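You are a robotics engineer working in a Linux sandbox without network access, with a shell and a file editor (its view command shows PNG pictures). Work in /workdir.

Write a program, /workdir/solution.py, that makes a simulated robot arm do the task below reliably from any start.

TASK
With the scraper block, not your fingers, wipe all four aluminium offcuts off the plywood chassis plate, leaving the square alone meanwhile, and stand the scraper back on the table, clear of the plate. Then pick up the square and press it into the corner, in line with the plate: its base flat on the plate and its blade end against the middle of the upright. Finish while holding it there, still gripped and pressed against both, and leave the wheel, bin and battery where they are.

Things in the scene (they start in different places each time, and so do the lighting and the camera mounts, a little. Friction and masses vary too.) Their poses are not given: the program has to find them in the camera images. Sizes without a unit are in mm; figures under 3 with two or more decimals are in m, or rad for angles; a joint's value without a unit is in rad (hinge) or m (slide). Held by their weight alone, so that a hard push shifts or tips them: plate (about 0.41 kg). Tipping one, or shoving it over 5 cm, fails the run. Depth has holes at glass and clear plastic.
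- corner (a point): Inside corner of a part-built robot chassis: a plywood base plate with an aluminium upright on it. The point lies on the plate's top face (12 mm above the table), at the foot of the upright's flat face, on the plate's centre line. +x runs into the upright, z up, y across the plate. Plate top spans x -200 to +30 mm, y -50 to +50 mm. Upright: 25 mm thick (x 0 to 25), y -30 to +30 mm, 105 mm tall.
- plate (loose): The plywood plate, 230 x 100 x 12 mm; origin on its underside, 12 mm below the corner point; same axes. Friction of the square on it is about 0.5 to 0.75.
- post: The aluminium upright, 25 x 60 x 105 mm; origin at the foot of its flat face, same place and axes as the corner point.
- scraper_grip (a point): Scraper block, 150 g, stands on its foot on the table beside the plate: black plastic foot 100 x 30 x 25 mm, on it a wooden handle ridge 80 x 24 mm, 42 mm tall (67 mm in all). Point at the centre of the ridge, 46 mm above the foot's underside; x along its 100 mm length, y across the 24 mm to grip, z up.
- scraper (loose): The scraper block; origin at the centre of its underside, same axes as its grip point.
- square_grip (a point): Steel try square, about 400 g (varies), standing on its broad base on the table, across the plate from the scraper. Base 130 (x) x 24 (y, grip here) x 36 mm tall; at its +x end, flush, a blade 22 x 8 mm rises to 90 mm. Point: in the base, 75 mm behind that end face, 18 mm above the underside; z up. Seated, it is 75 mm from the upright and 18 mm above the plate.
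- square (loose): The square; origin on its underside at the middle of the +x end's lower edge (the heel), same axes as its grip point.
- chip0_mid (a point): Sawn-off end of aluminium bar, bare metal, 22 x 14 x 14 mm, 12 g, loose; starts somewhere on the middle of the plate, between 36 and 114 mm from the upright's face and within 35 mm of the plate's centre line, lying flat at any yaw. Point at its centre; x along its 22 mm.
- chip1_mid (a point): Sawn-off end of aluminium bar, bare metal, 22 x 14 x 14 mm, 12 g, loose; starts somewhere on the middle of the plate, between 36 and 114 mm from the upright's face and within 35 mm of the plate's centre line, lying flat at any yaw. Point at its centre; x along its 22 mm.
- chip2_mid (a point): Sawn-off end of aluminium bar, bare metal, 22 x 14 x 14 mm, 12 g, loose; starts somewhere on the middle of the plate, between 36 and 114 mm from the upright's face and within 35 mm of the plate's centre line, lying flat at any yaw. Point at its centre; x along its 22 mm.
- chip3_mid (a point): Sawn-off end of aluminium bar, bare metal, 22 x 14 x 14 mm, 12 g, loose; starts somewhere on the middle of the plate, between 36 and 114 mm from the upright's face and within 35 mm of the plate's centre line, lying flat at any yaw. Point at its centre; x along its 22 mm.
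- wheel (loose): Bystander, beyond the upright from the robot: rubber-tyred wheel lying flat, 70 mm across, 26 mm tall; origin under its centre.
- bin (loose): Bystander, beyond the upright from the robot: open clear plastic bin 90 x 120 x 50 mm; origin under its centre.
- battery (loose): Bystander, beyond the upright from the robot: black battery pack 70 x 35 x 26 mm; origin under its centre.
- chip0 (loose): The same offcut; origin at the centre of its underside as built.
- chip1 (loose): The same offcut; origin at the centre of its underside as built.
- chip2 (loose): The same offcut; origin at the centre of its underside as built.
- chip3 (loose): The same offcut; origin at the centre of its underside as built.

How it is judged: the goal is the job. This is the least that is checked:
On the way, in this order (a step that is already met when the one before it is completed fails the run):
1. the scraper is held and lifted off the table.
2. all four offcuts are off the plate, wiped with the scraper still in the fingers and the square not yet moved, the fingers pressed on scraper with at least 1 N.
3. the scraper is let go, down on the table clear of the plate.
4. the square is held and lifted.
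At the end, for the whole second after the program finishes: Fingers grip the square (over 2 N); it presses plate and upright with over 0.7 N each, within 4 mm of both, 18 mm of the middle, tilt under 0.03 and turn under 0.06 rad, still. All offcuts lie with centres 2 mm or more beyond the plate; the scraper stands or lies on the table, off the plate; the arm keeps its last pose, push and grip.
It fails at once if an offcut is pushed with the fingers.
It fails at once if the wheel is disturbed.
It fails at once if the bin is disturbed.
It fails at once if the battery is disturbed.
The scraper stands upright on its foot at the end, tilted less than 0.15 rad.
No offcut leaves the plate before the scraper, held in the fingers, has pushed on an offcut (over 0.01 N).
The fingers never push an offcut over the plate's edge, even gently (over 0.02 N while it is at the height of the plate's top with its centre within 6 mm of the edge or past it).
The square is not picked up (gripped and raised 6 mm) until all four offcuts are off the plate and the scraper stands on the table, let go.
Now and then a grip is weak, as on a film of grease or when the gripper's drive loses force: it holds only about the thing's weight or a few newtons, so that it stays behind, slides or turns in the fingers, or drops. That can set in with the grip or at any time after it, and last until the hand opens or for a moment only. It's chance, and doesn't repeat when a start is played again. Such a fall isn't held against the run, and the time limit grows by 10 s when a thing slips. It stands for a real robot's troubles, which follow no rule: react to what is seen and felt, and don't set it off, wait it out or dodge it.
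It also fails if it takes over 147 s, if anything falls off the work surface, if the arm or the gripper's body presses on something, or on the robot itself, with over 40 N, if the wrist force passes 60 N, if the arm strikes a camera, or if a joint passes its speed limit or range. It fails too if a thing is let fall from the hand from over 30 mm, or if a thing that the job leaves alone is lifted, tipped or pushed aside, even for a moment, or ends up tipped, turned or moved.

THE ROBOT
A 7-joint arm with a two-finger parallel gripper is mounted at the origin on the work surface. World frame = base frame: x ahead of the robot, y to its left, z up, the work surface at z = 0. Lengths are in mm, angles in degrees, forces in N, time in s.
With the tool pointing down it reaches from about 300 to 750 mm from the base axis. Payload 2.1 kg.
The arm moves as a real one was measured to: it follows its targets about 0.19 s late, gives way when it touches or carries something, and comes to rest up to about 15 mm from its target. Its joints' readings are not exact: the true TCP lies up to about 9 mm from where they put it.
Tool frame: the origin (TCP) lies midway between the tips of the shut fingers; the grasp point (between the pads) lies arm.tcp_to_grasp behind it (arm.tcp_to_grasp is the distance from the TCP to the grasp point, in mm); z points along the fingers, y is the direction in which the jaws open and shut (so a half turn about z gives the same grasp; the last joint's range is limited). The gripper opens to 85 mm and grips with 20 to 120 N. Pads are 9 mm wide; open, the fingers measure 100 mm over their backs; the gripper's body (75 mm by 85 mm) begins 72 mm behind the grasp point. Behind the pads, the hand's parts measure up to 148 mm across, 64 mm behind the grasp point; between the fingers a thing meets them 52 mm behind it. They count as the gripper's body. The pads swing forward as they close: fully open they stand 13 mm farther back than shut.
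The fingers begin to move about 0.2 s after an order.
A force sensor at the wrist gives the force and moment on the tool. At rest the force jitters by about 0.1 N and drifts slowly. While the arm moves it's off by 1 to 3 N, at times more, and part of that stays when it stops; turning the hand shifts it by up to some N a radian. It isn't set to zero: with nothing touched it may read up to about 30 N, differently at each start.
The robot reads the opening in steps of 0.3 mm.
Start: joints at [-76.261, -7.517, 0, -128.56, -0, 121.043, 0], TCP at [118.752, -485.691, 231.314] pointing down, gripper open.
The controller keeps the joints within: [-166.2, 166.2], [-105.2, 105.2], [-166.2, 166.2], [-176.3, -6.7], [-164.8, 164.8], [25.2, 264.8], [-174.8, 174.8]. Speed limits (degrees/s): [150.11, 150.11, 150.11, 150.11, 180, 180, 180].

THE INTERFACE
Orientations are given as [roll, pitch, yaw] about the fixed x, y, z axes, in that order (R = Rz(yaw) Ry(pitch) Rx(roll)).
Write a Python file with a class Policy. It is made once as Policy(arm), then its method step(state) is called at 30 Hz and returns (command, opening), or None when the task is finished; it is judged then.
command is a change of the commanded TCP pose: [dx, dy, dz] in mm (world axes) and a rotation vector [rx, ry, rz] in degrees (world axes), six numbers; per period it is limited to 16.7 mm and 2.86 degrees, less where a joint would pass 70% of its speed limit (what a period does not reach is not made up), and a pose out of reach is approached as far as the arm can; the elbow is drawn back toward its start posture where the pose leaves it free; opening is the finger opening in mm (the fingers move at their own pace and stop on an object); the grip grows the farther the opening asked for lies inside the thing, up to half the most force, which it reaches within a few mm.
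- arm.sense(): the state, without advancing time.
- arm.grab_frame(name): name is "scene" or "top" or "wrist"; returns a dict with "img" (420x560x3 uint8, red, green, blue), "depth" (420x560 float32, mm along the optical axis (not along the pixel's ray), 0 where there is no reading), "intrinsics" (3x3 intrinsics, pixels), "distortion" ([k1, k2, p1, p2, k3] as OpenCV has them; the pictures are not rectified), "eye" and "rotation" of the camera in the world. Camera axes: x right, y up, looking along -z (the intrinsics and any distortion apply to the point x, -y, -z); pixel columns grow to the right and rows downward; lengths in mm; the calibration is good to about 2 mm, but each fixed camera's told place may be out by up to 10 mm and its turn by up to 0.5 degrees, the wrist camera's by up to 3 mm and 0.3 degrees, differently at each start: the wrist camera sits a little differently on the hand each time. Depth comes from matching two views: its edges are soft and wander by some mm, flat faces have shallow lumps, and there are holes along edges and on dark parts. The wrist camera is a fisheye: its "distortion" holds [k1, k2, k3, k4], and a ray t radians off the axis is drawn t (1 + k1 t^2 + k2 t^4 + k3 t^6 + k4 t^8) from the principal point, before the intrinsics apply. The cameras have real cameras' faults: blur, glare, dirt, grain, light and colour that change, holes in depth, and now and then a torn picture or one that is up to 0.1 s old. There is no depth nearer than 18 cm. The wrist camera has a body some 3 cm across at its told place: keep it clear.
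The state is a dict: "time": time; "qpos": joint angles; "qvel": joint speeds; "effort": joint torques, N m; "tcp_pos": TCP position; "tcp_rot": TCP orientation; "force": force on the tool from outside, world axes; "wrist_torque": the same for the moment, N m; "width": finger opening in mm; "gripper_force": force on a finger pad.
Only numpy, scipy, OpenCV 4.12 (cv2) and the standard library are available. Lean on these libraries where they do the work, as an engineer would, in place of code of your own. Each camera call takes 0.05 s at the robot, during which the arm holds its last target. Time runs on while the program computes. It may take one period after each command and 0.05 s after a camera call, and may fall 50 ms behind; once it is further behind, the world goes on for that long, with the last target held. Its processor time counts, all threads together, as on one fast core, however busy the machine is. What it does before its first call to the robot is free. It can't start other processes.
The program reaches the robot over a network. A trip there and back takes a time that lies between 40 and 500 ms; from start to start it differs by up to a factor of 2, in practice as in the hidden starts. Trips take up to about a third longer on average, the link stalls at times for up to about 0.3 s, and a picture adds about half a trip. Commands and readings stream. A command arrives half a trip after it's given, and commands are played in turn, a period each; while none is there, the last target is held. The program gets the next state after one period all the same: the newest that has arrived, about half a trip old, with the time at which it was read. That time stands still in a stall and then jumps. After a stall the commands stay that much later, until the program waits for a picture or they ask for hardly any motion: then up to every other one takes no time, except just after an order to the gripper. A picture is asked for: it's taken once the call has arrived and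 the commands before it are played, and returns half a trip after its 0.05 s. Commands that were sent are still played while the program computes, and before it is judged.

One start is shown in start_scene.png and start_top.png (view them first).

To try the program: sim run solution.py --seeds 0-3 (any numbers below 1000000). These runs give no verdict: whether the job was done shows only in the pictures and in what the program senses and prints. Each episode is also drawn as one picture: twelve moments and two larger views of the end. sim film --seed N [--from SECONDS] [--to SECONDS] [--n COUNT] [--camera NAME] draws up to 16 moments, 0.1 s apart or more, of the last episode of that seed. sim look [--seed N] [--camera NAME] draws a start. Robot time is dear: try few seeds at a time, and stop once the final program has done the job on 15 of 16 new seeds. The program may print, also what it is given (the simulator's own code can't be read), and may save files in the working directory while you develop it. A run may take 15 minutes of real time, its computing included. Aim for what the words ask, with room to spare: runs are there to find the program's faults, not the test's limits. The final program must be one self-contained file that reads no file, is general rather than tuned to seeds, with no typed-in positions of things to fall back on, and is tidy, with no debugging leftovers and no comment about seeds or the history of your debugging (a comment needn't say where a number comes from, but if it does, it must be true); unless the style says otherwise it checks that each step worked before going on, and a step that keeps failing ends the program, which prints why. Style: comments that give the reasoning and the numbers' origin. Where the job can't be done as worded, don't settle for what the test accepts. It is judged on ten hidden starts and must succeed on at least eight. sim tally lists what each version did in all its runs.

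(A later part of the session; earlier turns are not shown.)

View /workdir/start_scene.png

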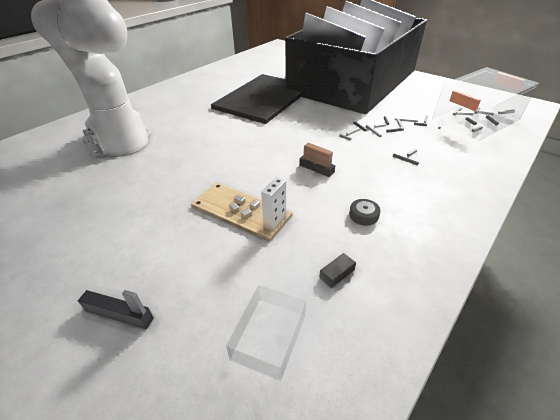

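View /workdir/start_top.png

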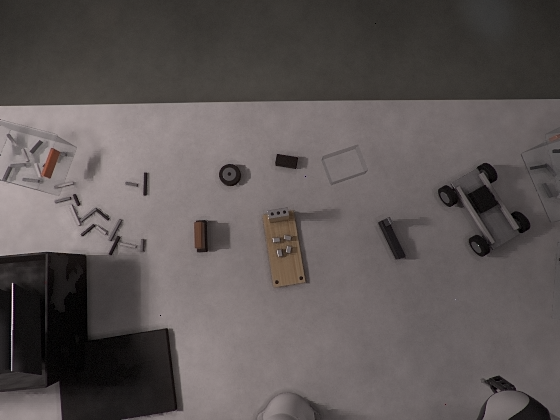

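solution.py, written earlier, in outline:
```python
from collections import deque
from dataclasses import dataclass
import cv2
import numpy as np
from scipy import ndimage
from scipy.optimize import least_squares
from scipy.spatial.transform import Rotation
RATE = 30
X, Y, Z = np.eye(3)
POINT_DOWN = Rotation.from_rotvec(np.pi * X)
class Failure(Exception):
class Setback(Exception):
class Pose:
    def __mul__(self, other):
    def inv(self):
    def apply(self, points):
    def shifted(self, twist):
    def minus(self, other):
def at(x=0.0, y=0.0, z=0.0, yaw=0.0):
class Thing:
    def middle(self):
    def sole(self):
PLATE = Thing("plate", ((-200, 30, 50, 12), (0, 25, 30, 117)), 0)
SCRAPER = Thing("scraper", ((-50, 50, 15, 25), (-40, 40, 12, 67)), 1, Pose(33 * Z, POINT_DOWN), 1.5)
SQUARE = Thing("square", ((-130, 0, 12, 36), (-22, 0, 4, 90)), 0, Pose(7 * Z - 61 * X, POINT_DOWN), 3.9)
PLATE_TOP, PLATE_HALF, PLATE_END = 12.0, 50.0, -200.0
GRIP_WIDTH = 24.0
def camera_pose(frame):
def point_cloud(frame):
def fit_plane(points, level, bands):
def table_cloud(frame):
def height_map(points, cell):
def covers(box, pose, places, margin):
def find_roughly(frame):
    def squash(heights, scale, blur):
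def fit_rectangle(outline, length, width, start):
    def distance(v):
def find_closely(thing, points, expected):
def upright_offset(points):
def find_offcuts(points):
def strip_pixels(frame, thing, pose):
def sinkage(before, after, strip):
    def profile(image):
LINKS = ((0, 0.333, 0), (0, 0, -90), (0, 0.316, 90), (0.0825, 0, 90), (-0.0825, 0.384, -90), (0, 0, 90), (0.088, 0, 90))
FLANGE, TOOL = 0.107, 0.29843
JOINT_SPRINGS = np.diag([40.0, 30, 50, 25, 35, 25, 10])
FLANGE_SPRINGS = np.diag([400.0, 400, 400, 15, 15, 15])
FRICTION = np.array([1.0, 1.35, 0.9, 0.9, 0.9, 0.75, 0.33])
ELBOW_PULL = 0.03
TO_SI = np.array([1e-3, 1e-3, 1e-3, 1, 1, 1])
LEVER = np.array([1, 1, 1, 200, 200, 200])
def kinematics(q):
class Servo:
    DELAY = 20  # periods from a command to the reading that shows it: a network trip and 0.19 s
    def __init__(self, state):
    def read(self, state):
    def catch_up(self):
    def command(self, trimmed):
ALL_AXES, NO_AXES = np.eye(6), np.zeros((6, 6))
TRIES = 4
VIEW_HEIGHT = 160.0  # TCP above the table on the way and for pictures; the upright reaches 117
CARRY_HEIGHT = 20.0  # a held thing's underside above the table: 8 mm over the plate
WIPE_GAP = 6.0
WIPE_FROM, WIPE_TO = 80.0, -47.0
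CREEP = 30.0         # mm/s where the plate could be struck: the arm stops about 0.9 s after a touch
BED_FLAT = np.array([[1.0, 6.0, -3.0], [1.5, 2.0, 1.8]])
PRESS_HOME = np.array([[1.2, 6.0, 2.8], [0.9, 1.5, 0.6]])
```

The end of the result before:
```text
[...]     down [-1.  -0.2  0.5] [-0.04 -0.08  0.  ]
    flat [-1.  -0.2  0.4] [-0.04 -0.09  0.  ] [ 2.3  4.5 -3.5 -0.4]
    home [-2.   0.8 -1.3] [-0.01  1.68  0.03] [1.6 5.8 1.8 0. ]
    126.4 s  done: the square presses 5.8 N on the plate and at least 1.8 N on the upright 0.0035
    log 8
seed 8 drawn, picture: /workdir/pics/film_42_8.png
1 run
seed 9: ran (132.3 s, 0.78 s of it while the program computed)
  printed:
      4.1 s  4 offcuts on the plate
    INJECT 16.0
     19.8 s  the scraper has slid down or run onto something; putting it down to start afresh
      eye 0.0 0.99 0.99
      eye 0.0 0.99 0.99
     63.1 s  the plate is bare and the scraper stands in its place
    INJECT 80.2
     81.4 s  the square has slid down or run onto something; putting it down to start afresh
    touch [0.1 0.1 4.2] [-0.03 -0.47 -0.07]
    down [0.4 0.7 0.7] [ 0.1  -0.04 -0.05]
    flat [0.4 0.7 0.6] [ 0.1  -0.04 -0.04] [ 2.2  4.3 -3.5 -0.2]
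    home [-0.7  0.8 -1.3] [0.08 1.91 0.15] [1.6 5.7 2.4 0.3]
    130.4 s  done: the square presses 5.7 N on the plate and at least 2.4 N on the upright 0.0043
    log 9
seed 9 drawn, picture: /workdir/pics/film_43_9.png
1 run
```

```bash
cd /workdir; python3 dev/plot.py data/r_9.pkl 13 32 pics/p.png;  python3 dev/plot.py data/r_8.pkl 76 127 pics/p2.png; cat > dev/shove.py <<'E'
import pickle,sys,numpy as np
sys.path.insert(0,'/workdir')
from solution import *
np.set_printoptions(precision=1,suppress=True,linewidth=170)
for r in sys.argv[1:]:
    log,fr=pickle.load(open(f'/workdir/data/r_{r}.pkl','rb'));P=find_roughly(fr[0][2]);first=None;o=f'{r}:'
    for tag,n,f,st in fr[1:]:
        if 'look_at' not in tag:continue
        if np.linalg.norm(P['plate'].apply([-55,0,0])[:2]-st['tcp_pos'][:2])>45:continue
        T,pts=table_cloud(f);p=find_closely(PLATE,pts,T.inv()*P['plate'])
        if p is None:o+=' None';continue
        Q=p.inv().apply(pts);w=T*p;first=first or w;d=first.inv()*w
        c=Q[(Q[:,2]>9)&(Q[:,2]<30)&(abs(Q[:,1])>54)&(abs(Q[:,1])<150)&(Q[:,0]>-160)&(Q[:,0]<0)]
        o+=f" [{st['time']:.0f}s {d.p[:2]} {d.r.as_rotvec(degrees=True)[2]:.1f}deg up{upright_offset(Q):.1f} n{len(find_offcuts(Q))} out{np.percentile(abs(c[:,1]),99) if len(c)>99 else 0:.0f}]"
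    print(o)
E
python3 dev/shove.py 2 3 4 5 6 8 9
```

View /workdir/pics/p.png

View /workdir/pics/p2.png

View /workdir/pics/film_42_8.png

```text
2: [5s [0. 0.] 0.0deg up0.9 n4 out0] [36s [0.3 0.4] -0.1deg up0.2 n0 out85]
3: [5s [0. 0.] 0.0deg up0.0 n4 out0] [37s [0.  0.5] 0.2deg up-0.4 n0 out90]
4: [5s [0. 0.] 0.0deg up0.1 n4 out0] [37s [-0.2  0.5] 0.1deg up-0.0 n0 out85]
5: [5s [0. 0.] 0.0deg up0.2 n4 out0] [38s [-0.4  0.4] -0.1deg up0.4 n0 out85]
6: [5s [0. 0.] 0.0deg up0.1 n4 out0] [42s [0.3 0.4] 0.0deg up-0.2 n0 out96] [79s [0.3 0.6] 0.2deg up-0.3 n0 out100] [81s [0.  0.8] 0.0deg up-0.1 n0 out84]
8: [5s [0. 0.] 0.0deg up-0.1 n4 out0] [30s [0.2 0.8] -0.0deg up0.0 n2 out75] [32s [0.5 0.9] -0.1deg up-0.6 n1 out74] [61s [0.3 1. ] 0.0deg up-0.0 n0 out84] [91s [0.5 0.7] 0.1deg up-0.3 n0 out84]
9: [5s [0. 0.] 0.0deg up-0.6 n4 out0] [28s [-0.2  0.4] 0.2deg up-0.2 n4 out132] [61s [-0.8  0.1] 0.1deg up0.4 n0 out89] [88s [0.2 0.2] 0.0deg up-0.7 n0 out90]
```

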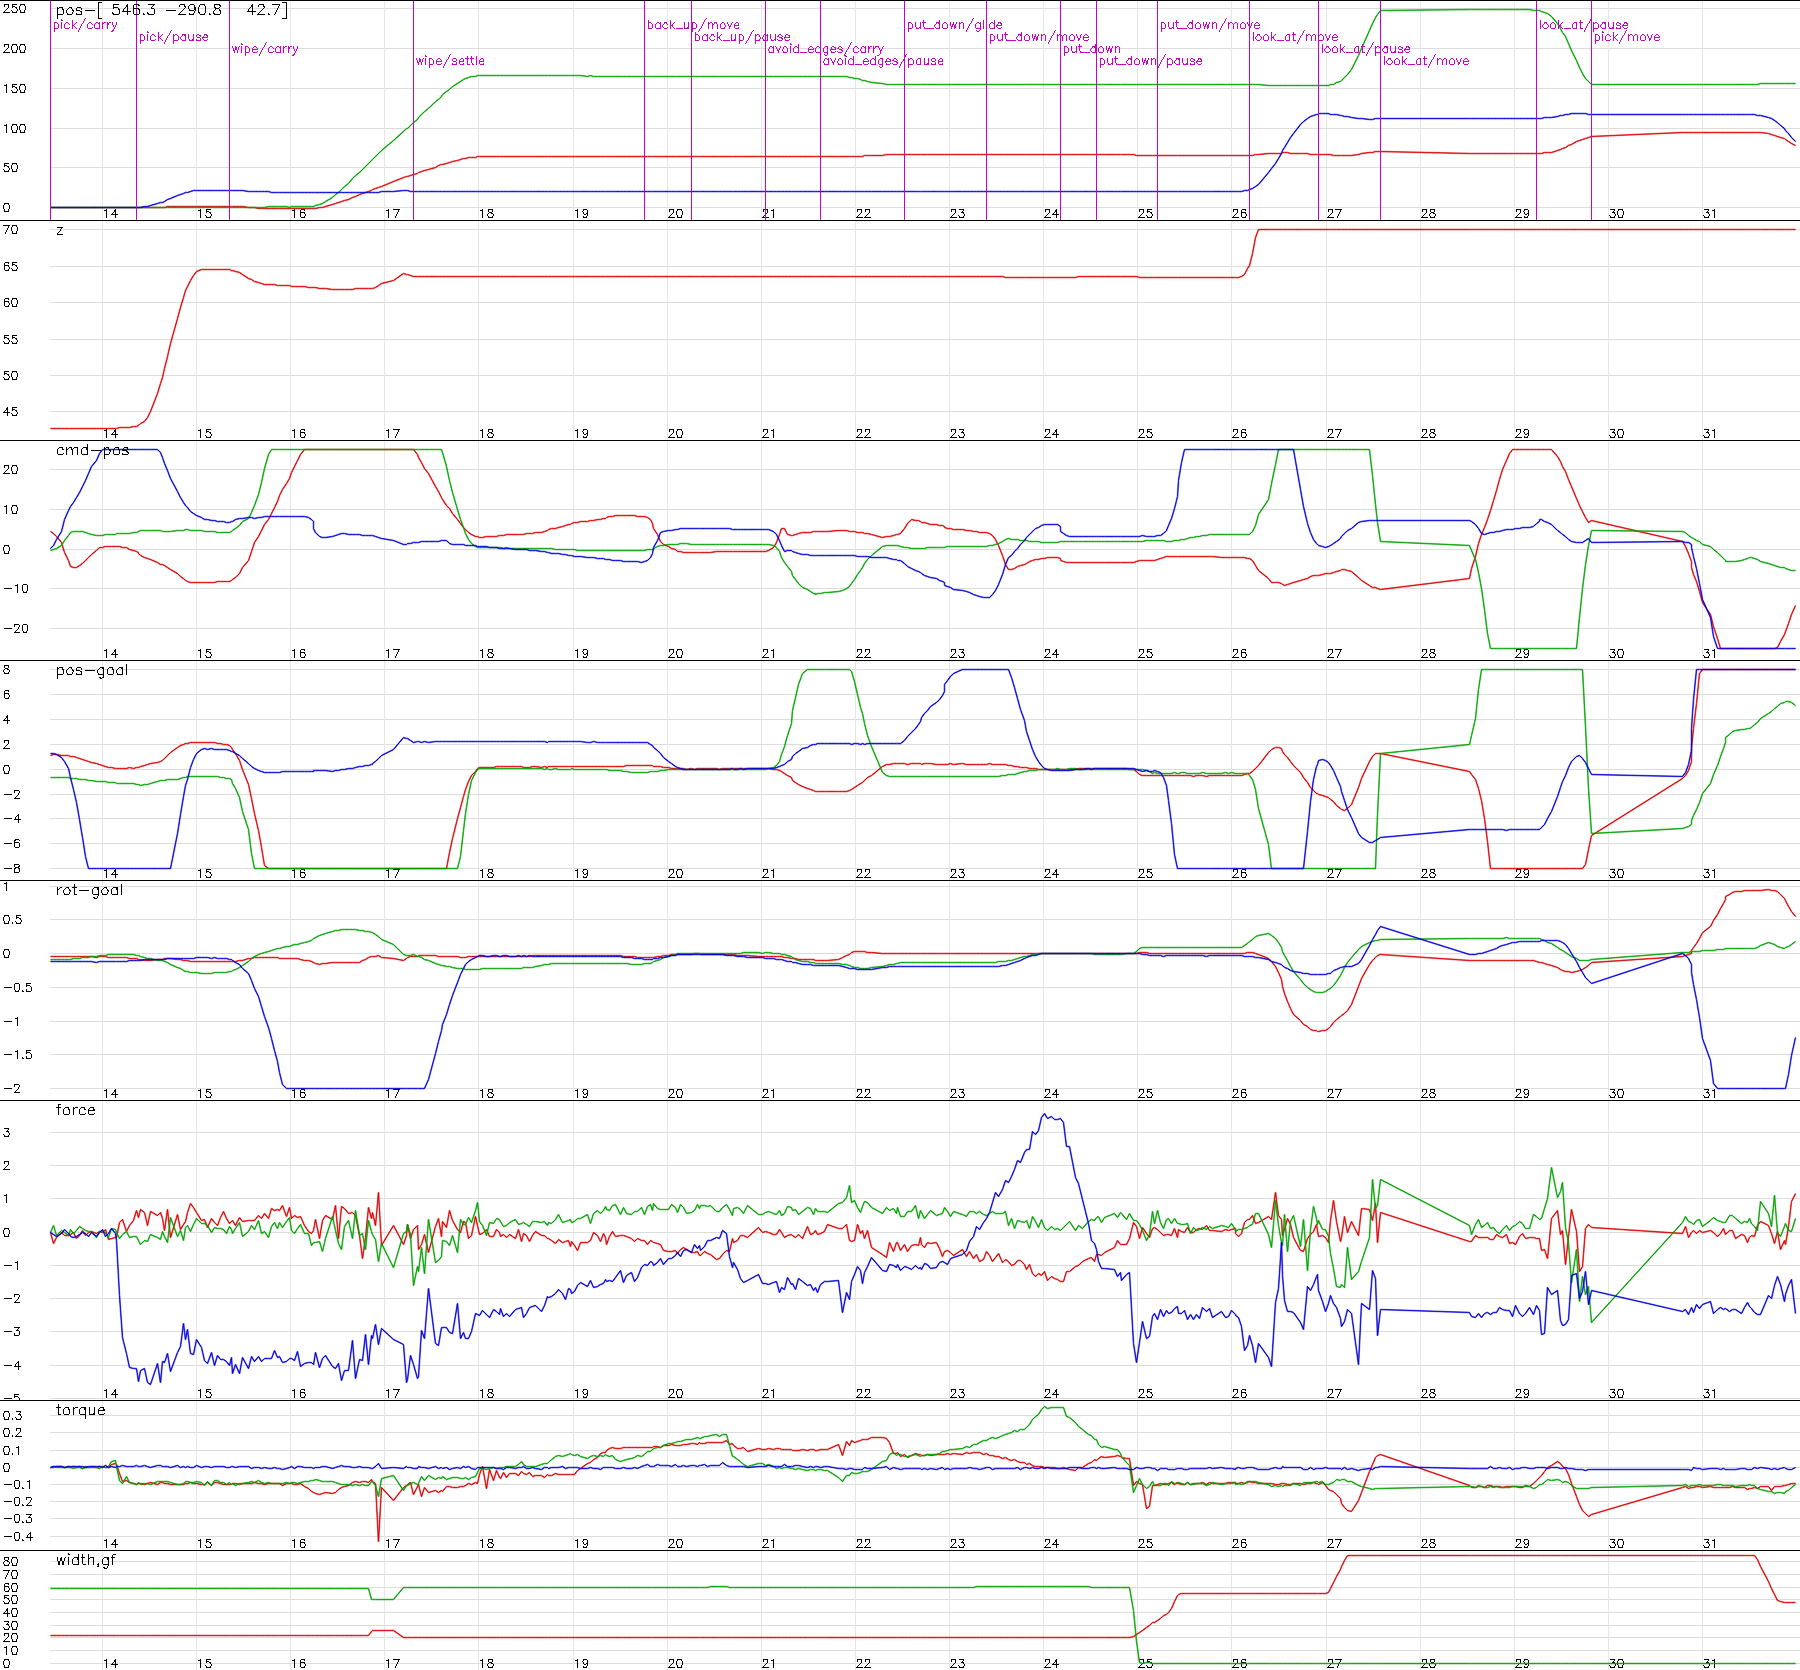

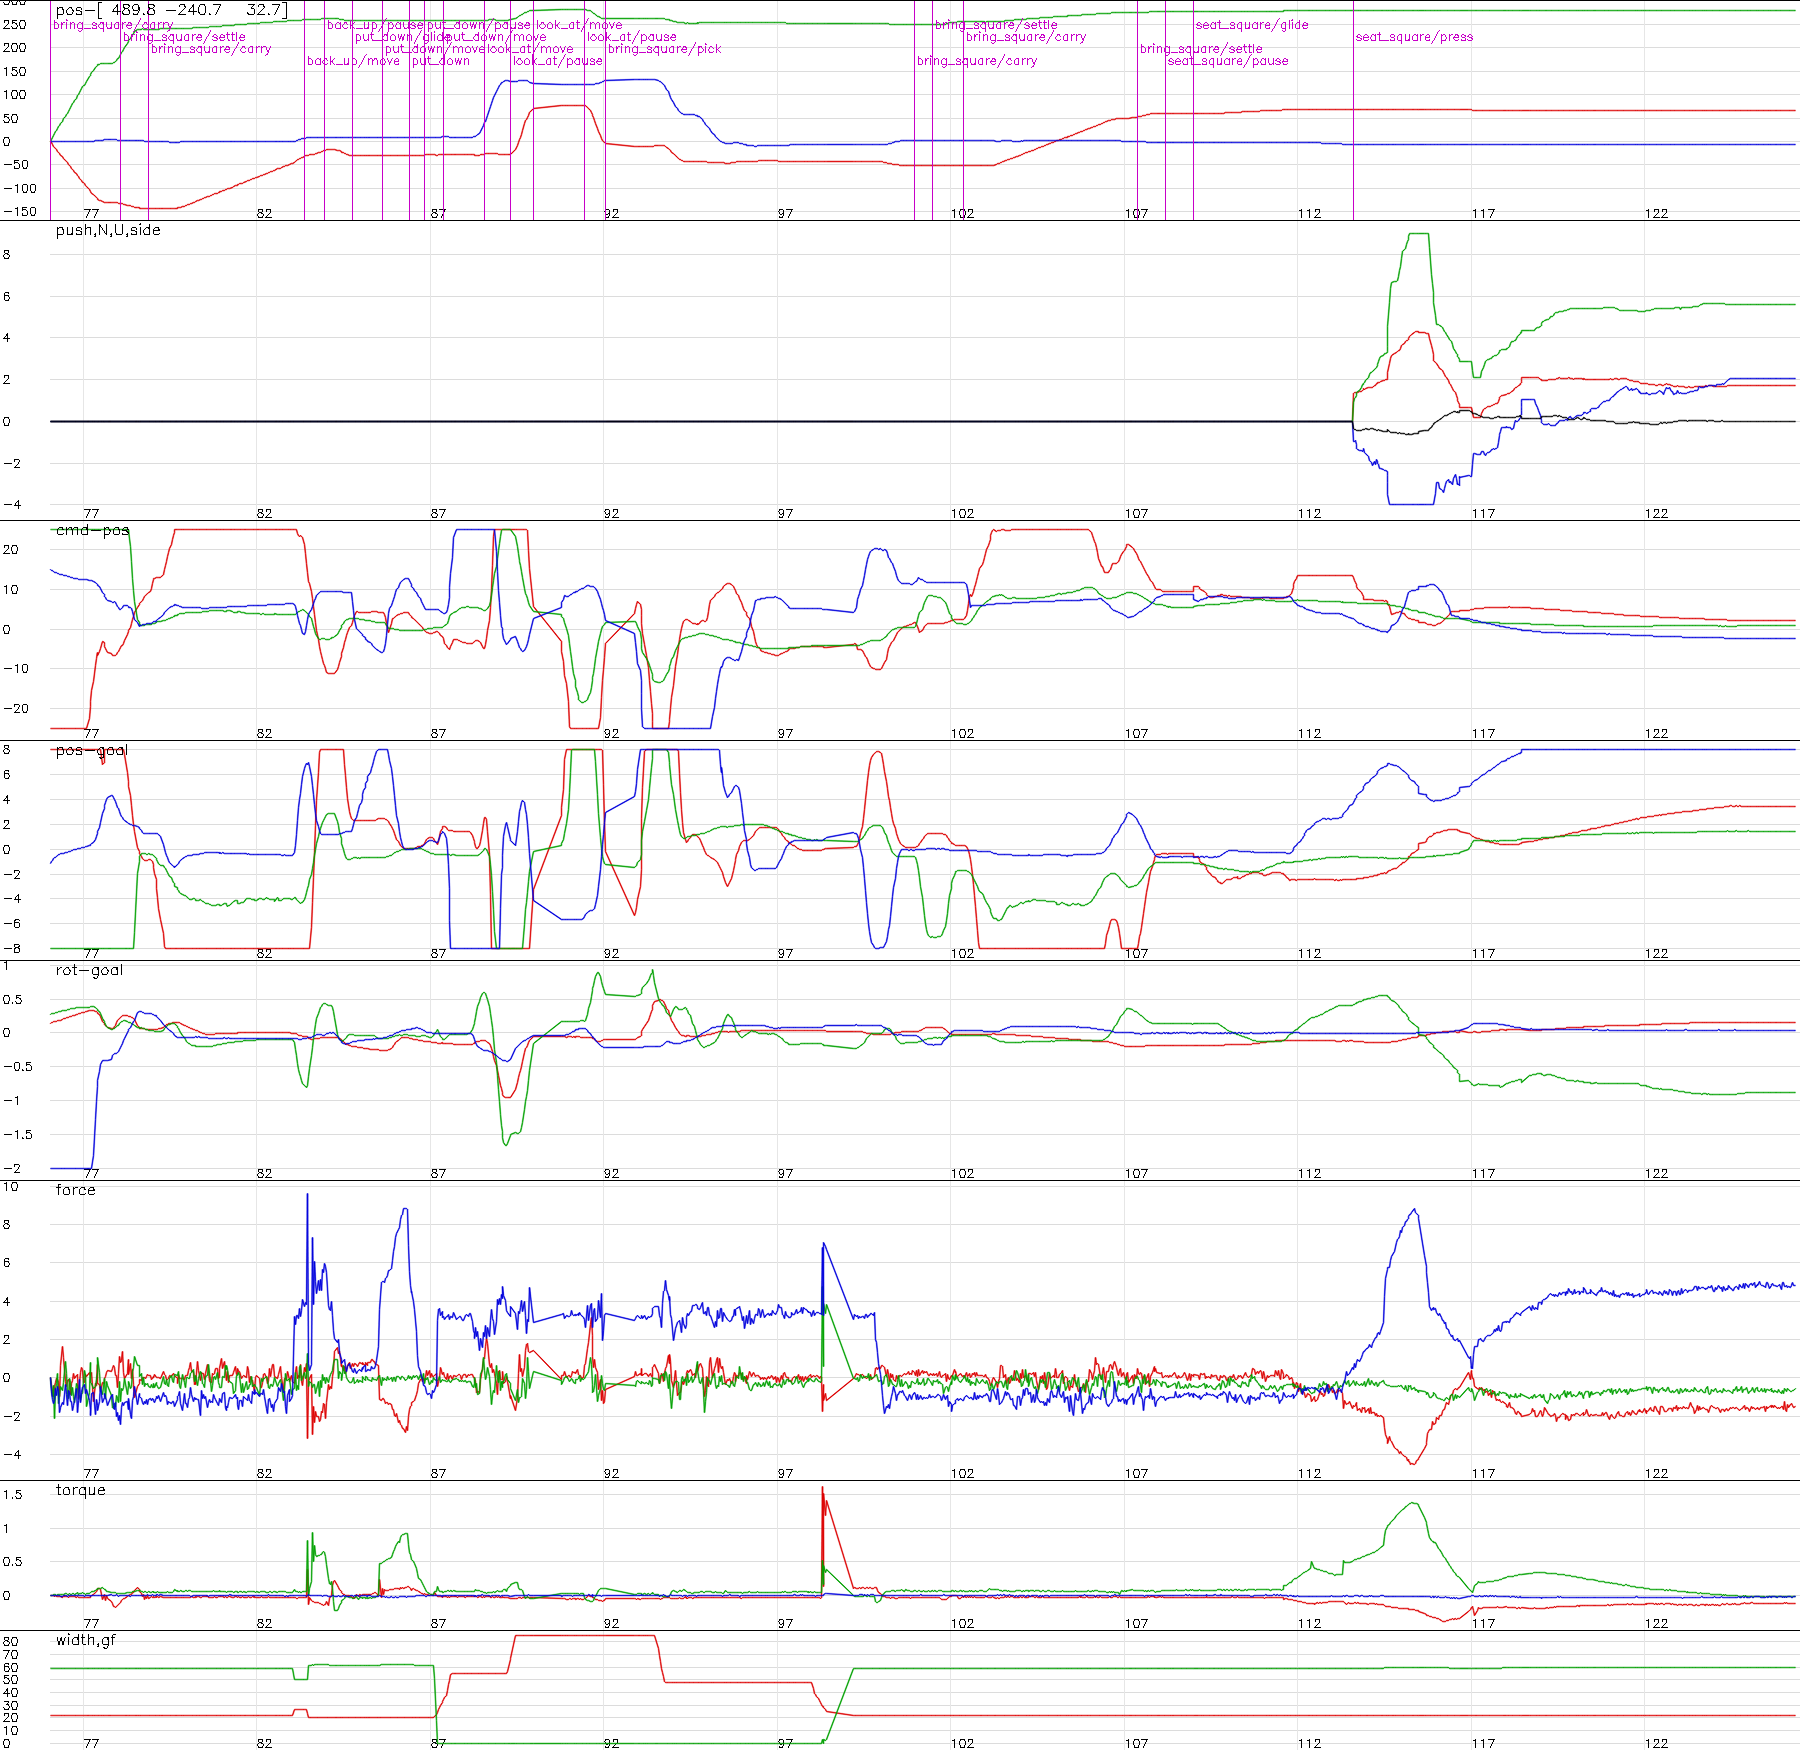

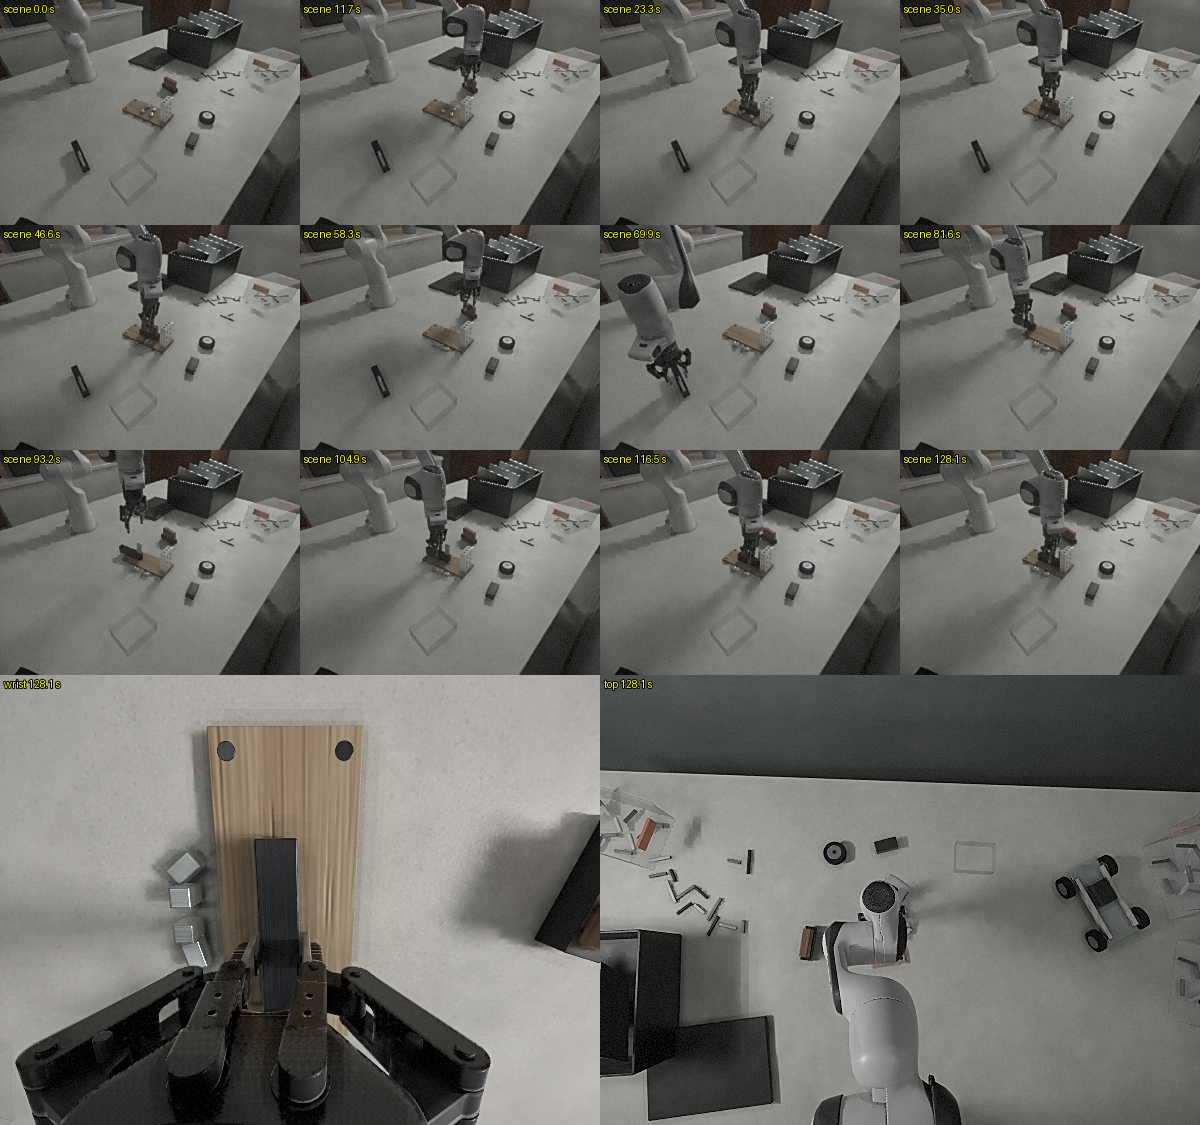

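```bash
cd /workdir; python3 - <<'E'
import pickle,numpy as np
np.set_printoptions(precision=2,suppress=True,linewidth=200)
log,fr=pickle.load(open('data/r_8.pkl','rb'))
L=[l for l in log if 112.8<l['time']<117.5]
for l in L[::3]:print(round(l['time'],2),(l['force']-L[0]['force']),l['wrist_torque'][1].round(2),l['dirn'][[0,1,3,5]],(l['cp']-l['tcp_pos']),(l['qpos']-L[0]['qpos'])[[1,3,5]],(l['effort']-L[0]['effort'])[[1,3,5]],l['width'],round(l['gripper_force'],1))
E
```

```text
112.82 [0. 0. 0.] 0.48 [1. 1. 1. 1.] [13.54  6.97  4.03] [0. 0. 0.] [0. 0. 0.] 21.708000000000002 58.9
112.94 [-0.15 -0.31 -0.15] 0.45 [1. 1. 1. 1.] [13.53  6.92  4.07] [0.07 0.04 0.  ] [-0.04 -0.05  0.01] 21.708000000000002 58.9
113.03 [-0.19 -0.03 -0.15] 0.44 [1. 1. 1. 1.] [13.55  6.9   3.97] [ 0.12  0.06 -0.  ] [-0.03 -0.06  0.05] 21.708000000000002 58.9
113.14 [-0.14 -0.07 -0.38] 0.44 [1. 1. 1. 1.] [13.58  6.9   3.97] [0.18 0.09 0.  ] [-0.05 -0.11  0.05] 21.708000000000002 58.9
113.22 [-0.17 -0.1  -0.12] 0.44 [1. 1. 1. 1.] [13.55  6.87  3.84] [0.22 0.11 0.02] [-0.05 -0.09  0.04] 21.708000000000002 58.9
113.29 [-0.35 -0.11 -0.04] 0.44 [1. 1. 1. 1.] [13.54  6.86  3.69] [0.26 0.11 0.05] [-0.05 -0.13  0.02] 21.708000000000002 58.9
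113.39 [-0.89 -0.05  0.84] 0.62 [1. 1. 1. 1.] [13.52  6.83  3.32] [0.26 0.12 0.05] [ 0.17 -0.22  0.06] 21.708000000000002 59.0
113.49 [-0.75 -0.14  0.71] 0.62 [1. 1. 1. 1.] [13.53  6.83  2.92] [0.26 0.12 0.05] [ 0.28 -0.28  0.06] 21.708000000000002 59.0
113.64 [-1.02  0.01  1.25] 0.65 [1.   1.   0.62 1.  ] [12.39  6.73  2.41] [0.26 0.12 0.05] [ 0.44 -0.37  0.07] 21.708000000000002 59.0
113.7 [-0.89  0.05  1.28] 0.67 [1.   1.   0.07 1.  ] [10.72  6.61  1.88] [0.26 0.12 0.05] [ 0.52 -0.39  0.07] 21.708000000000002 59.0
113.84 [-1.31 -0.    1.53] 0.69 [ 1.    1.   -0.42  1.  ] [9.25 6.51 1.42] [0.26 0.12 0.05] [ 0.68 -0.48  0.09] 21.708000000000002 59.0
113.9 [-1.11 -0.07  1.87] 0.71 [ 1.    1.   -0.96  1.  ] [7.61 6.41 0.95] [0.27 0.12 0.05] [ 0.76 -0.51  0.08] 21.708000000000002 59.0
114.03 [-1.12  0.23  2.05] 0.73 [ 1.  1. -1.  1.] [7.43 6.41 0.6 ] [0.27 0.12 0.05] [ 0.9  -0.59  0.11] 21.708000000000002 59.0
114.13 [-1.38  0.13  2.07] 0.76 [ 1.  1. -1.  1.] [7.38 6.4  0.3 ] [0.27 0.12 0.05] [ 1.02 -0.65  0.1 ] 21.708000000000002 59.0
114.24 [-1.47  0.06  2.6 ] 0.78 [ 1.  1. -1.  1.] [7.32 6.4  0.  ] [0.27 0.12 0.05] [ 1.14 -1.03  0.13] 21.708000000000002 59.0
114.3 [-1.56 -0.16  2.78] 0.8 [ 1.  1. -1.  1.] [ 7.24  6.41 -0.28] [0.27 0.12 0.05] [ 1.19 -1.33  0.14] 21.708000000000002 59.1
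114.39 [-1.5   0.06  2.88] 0.84 [ 1.  1. -1.  1.] [ 7.16  6.42 -0.52] [0.27 0.12 0.05] [ 1.3  -1.75  0.16] 21.708000000000002 59.1
114.54 [-2.46 -0.05  5.65] 1.09 [ 1.  1. -1.  1.] [ 7.11  6.41 -0.69] [0.27 0.1  0.07] [ 1.43 -2.45  0.18] 21.708000000000002 59.4
114.6 [-2.94 -0.13  6.22] 1.17 [ 1.  1. -1.  1.] [ 6.98  6.42 -0.91] [0.27 0.1  0.08] [ 1.5  -2.53  0.2 ] 21.708000000000002 59.5
114.67 [-2.8  -0.16  6.62] 1.21 [ 1.    0.96 -0.4  -0.46] [4.83 6.06 0.3 ] [0.27 0.1  0.09] [ 1.54 -2.59  0.21] 21.708000000000002 59.5
114.85 [-3.24 -0.17  7.52] 1.31 [ 1.    0.76  0.01 -1.  ] [4.1  5.81 1.64] [0.27 0.09 0.09] [ 1.69 -2.7   0.23] 21.708000000000002 59.6
114.94 [-3.45 -0.17  7.84] 1.36 [ 1.    0.48  0.36 -1.  ] [4.4  5.66 2.91] [0.27 0.09 0.1 ] [ 1.76 -2.75  0.24] 21.708000000000002 59.7
115.03 [-3.51 -0.23  8.3 ] 1.41 [ 1.    0.    0.63 -1.  ] [4.07 5.49 4.96] [0.27 0.09 0.1 ] [ 1.83 -2.82  0.26] 21.708000000000002 59.7
115.12 [-3.69 -0.26  8.64] 1.45 [ 1.   -0.61  0.83 -1.  ] [3.26 5.26 7.55] [0.27 0.09 0.1 ] [ 1.88 -2.87  0.27] 21.708000000000002 59.7
115.2 [-3.87 -0.13  8.89] 1.48 [ 1.   -1.    0.99 -1.  ] [2.7  5.05 9.32] [0.27 0.09 0.11] [ 1.93 -2.91  0.27] 21.708000000000002 59.8
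115.29 [-3.97 -0.32  9.1 ] 1.5 [ 1. -1.  1. -1.] [2.49 4.83 9.64] [0.27 0.09 0.11] [ 1.95 -2.67 -0.2 ] 21.708000000000002 59.8
115.43 [-3.82 -0.33  9.03] 1.49 [ 1. -1.  1. -1.] [2.24 4.62 9.98] [0.27 0.09 0.11] [ 1.67 -2.14 -1.1 ] 21.708000000000002 59.8
115.49 [-3.74 -0.37  8.78] 1.46 [ 1. -1.  1. -1.] [ 1.96  4.44 10.31] [0.27 0.09 0.11] [ 1.5  -1.99 -1.12] 21.708000000000002 59.8
115.49 [-3.74 -0.37  8.78] 1.46 [ 1. -1.  1. -1.] [ 1.69  4.23 10.65] [0.27 0.09 0.11] [ 1.5  -1.99 -1.12] 21.708000000000002 59.8
115.71 [-2.89 -0.57  5.96] 1.2 [ 1. -1.  1. -1.] [ 1.42  3.99 10.92] [0.26 0.09 0.11] [ 0.26 -1.5  -1.24] 21.708000000000002 59.7
115.81 [-2.2  -0.73  4.21] 0.99 [ 1. -1.  1. -1.] [ 1.16  3.74 11.2 ] [0.26 0.09 0.1 ] [-0.49 -1.34 -1.3 ] 21.708000000000002 59.5
115.91 [-1.96 -0.65  4.15] 0.93 [ 1. -1.  1. -1.] [ 1.    3.48 11.31] [0.26 0.09 0.1 ] [-0.53 -1.3  -1.34] 21.708000000000002 59.5
115.99 [-1.61 -0.72  3.87] 0.89 [ 1.   -0.83  1.   -1.  ] [ 1.19  3.23 10.64] [0.26 0.09 0.1 ] [-0.57 -1.27 -1.37] 21.708000000000002 59.5
116.14 [-1.49 -0.82  3.62] 0.76 [ 1.   -0.51  1.   -1.  ] [1.75 3.   9.41] [0.26 0.09 0.1 ] [-0.7  -1.23 -1.45] 21.708000000000002 59.4
116.22 [-1.15 -0.92  3.33] 0.7 [ 1.   -0.11  1.   -1.  ] [2.45 2.77 7.84] [0.26 0.09 0.09] [-0.76 -1.23 -1.48] 21.708000000000002 59.4
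116.34 [-0.89 -0.84  3.  ] 0.6 [ 1.    0.39  1.   -1.  ] [3.36 2.71 5.87] [0.25 0.09 0.09] [-0.85 -1.2  -1.56] 21.708000000000002 59.3
116.42 [-0.39 -0.6   2.64] 0.53 [ 1.  1.  1. -1.] [4.51 2.76 3.48] [0.26 0.09 0.09] [-0.92 -1.16 -1.61] 21.708000000000002 59.2
116.54 [-0.06 -0.57  2.41] 0.45 [ 1.  1.  1. -1.] [4.5  2.71 3.33] [0.25 0.09 0.09] [-0.98 -1.15 -1.67] 21.708000000000002 59.1
116.61 [-0.15 -0.65  2.52] 0.41 [ 1.  1.  1. -1.] [4.53 2.68 3.17] [0.25 0.09 0.08] [-0.98 -1.16 -1.7 ] 21.708000000000002 59.1
116.65 [-0.01 -0.72  2.4 ] 0.39 [ 1.  1.  1. -1.] [4.56 2.65 2.99] [0.25 0.09 0.08] [-0.92 -1.14 -1.72] 21.708000000000002 59.1
116.65 [-0.01 -0.72  2.4 ] 0.39 [ 1.  1.  1. -1.] [4.61 2.62 2.81] [0.25 0.09 0.08] [-0.92 -1.14 -1.72] 21.708000000000002 59.1
116.94 [ 0.6  -0.38  1.51] 0.21 [ 1.  1.  1. -1.] [4.82 2.19 2.61] [0.25 0.1  0.03] [ 0.36 -1.14 -1.82] 21.708000000000002 59.0
117.02 [ 0.78 -0.24  1.05] 0.18 [ 1.  1.  1. -1.] [4.95 1.86 2.41] [0.25 0.11 0.01] [ 0.85 -1.14 -1.83] 21.708000000000002 59.0
117.11 [ 0.05 -0.9   2.13] 0.28 [ 1.  1.  1. -1.] [5.1  1.58 2.19] [ 0.26  0.13 -0.03] [ 1.4  -1.19 -1.82] 21.708000000000002 59.0
117.24 [-0.02 -0.33  2.48] 0.33 [ 1.  1.  1. -1.] [5.19 1.58 1.92] [ 0.3   0.22 -0.16] [ 1.4  -1.23 -1.79] 21.708000000000002 59.1
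117.35 [-0.19 -0.64  2.36] 0.32 [ 1.  1.  1. -1.] [5.3 1.6 1.7] [ 0.32  0.27 -0.25] [ 1.46 -1.21 -1.8 ] 21.708000000000002 59.1
117.44 [-0.24 -0.25  2.65] 0.33 [ 1.  1.  1. -1.] [5.37 1.57 1.52] [ 0.34  0.31 -0.31] [ 1.48 -1.21 -1.81] 21.708000000000002 59.1
```

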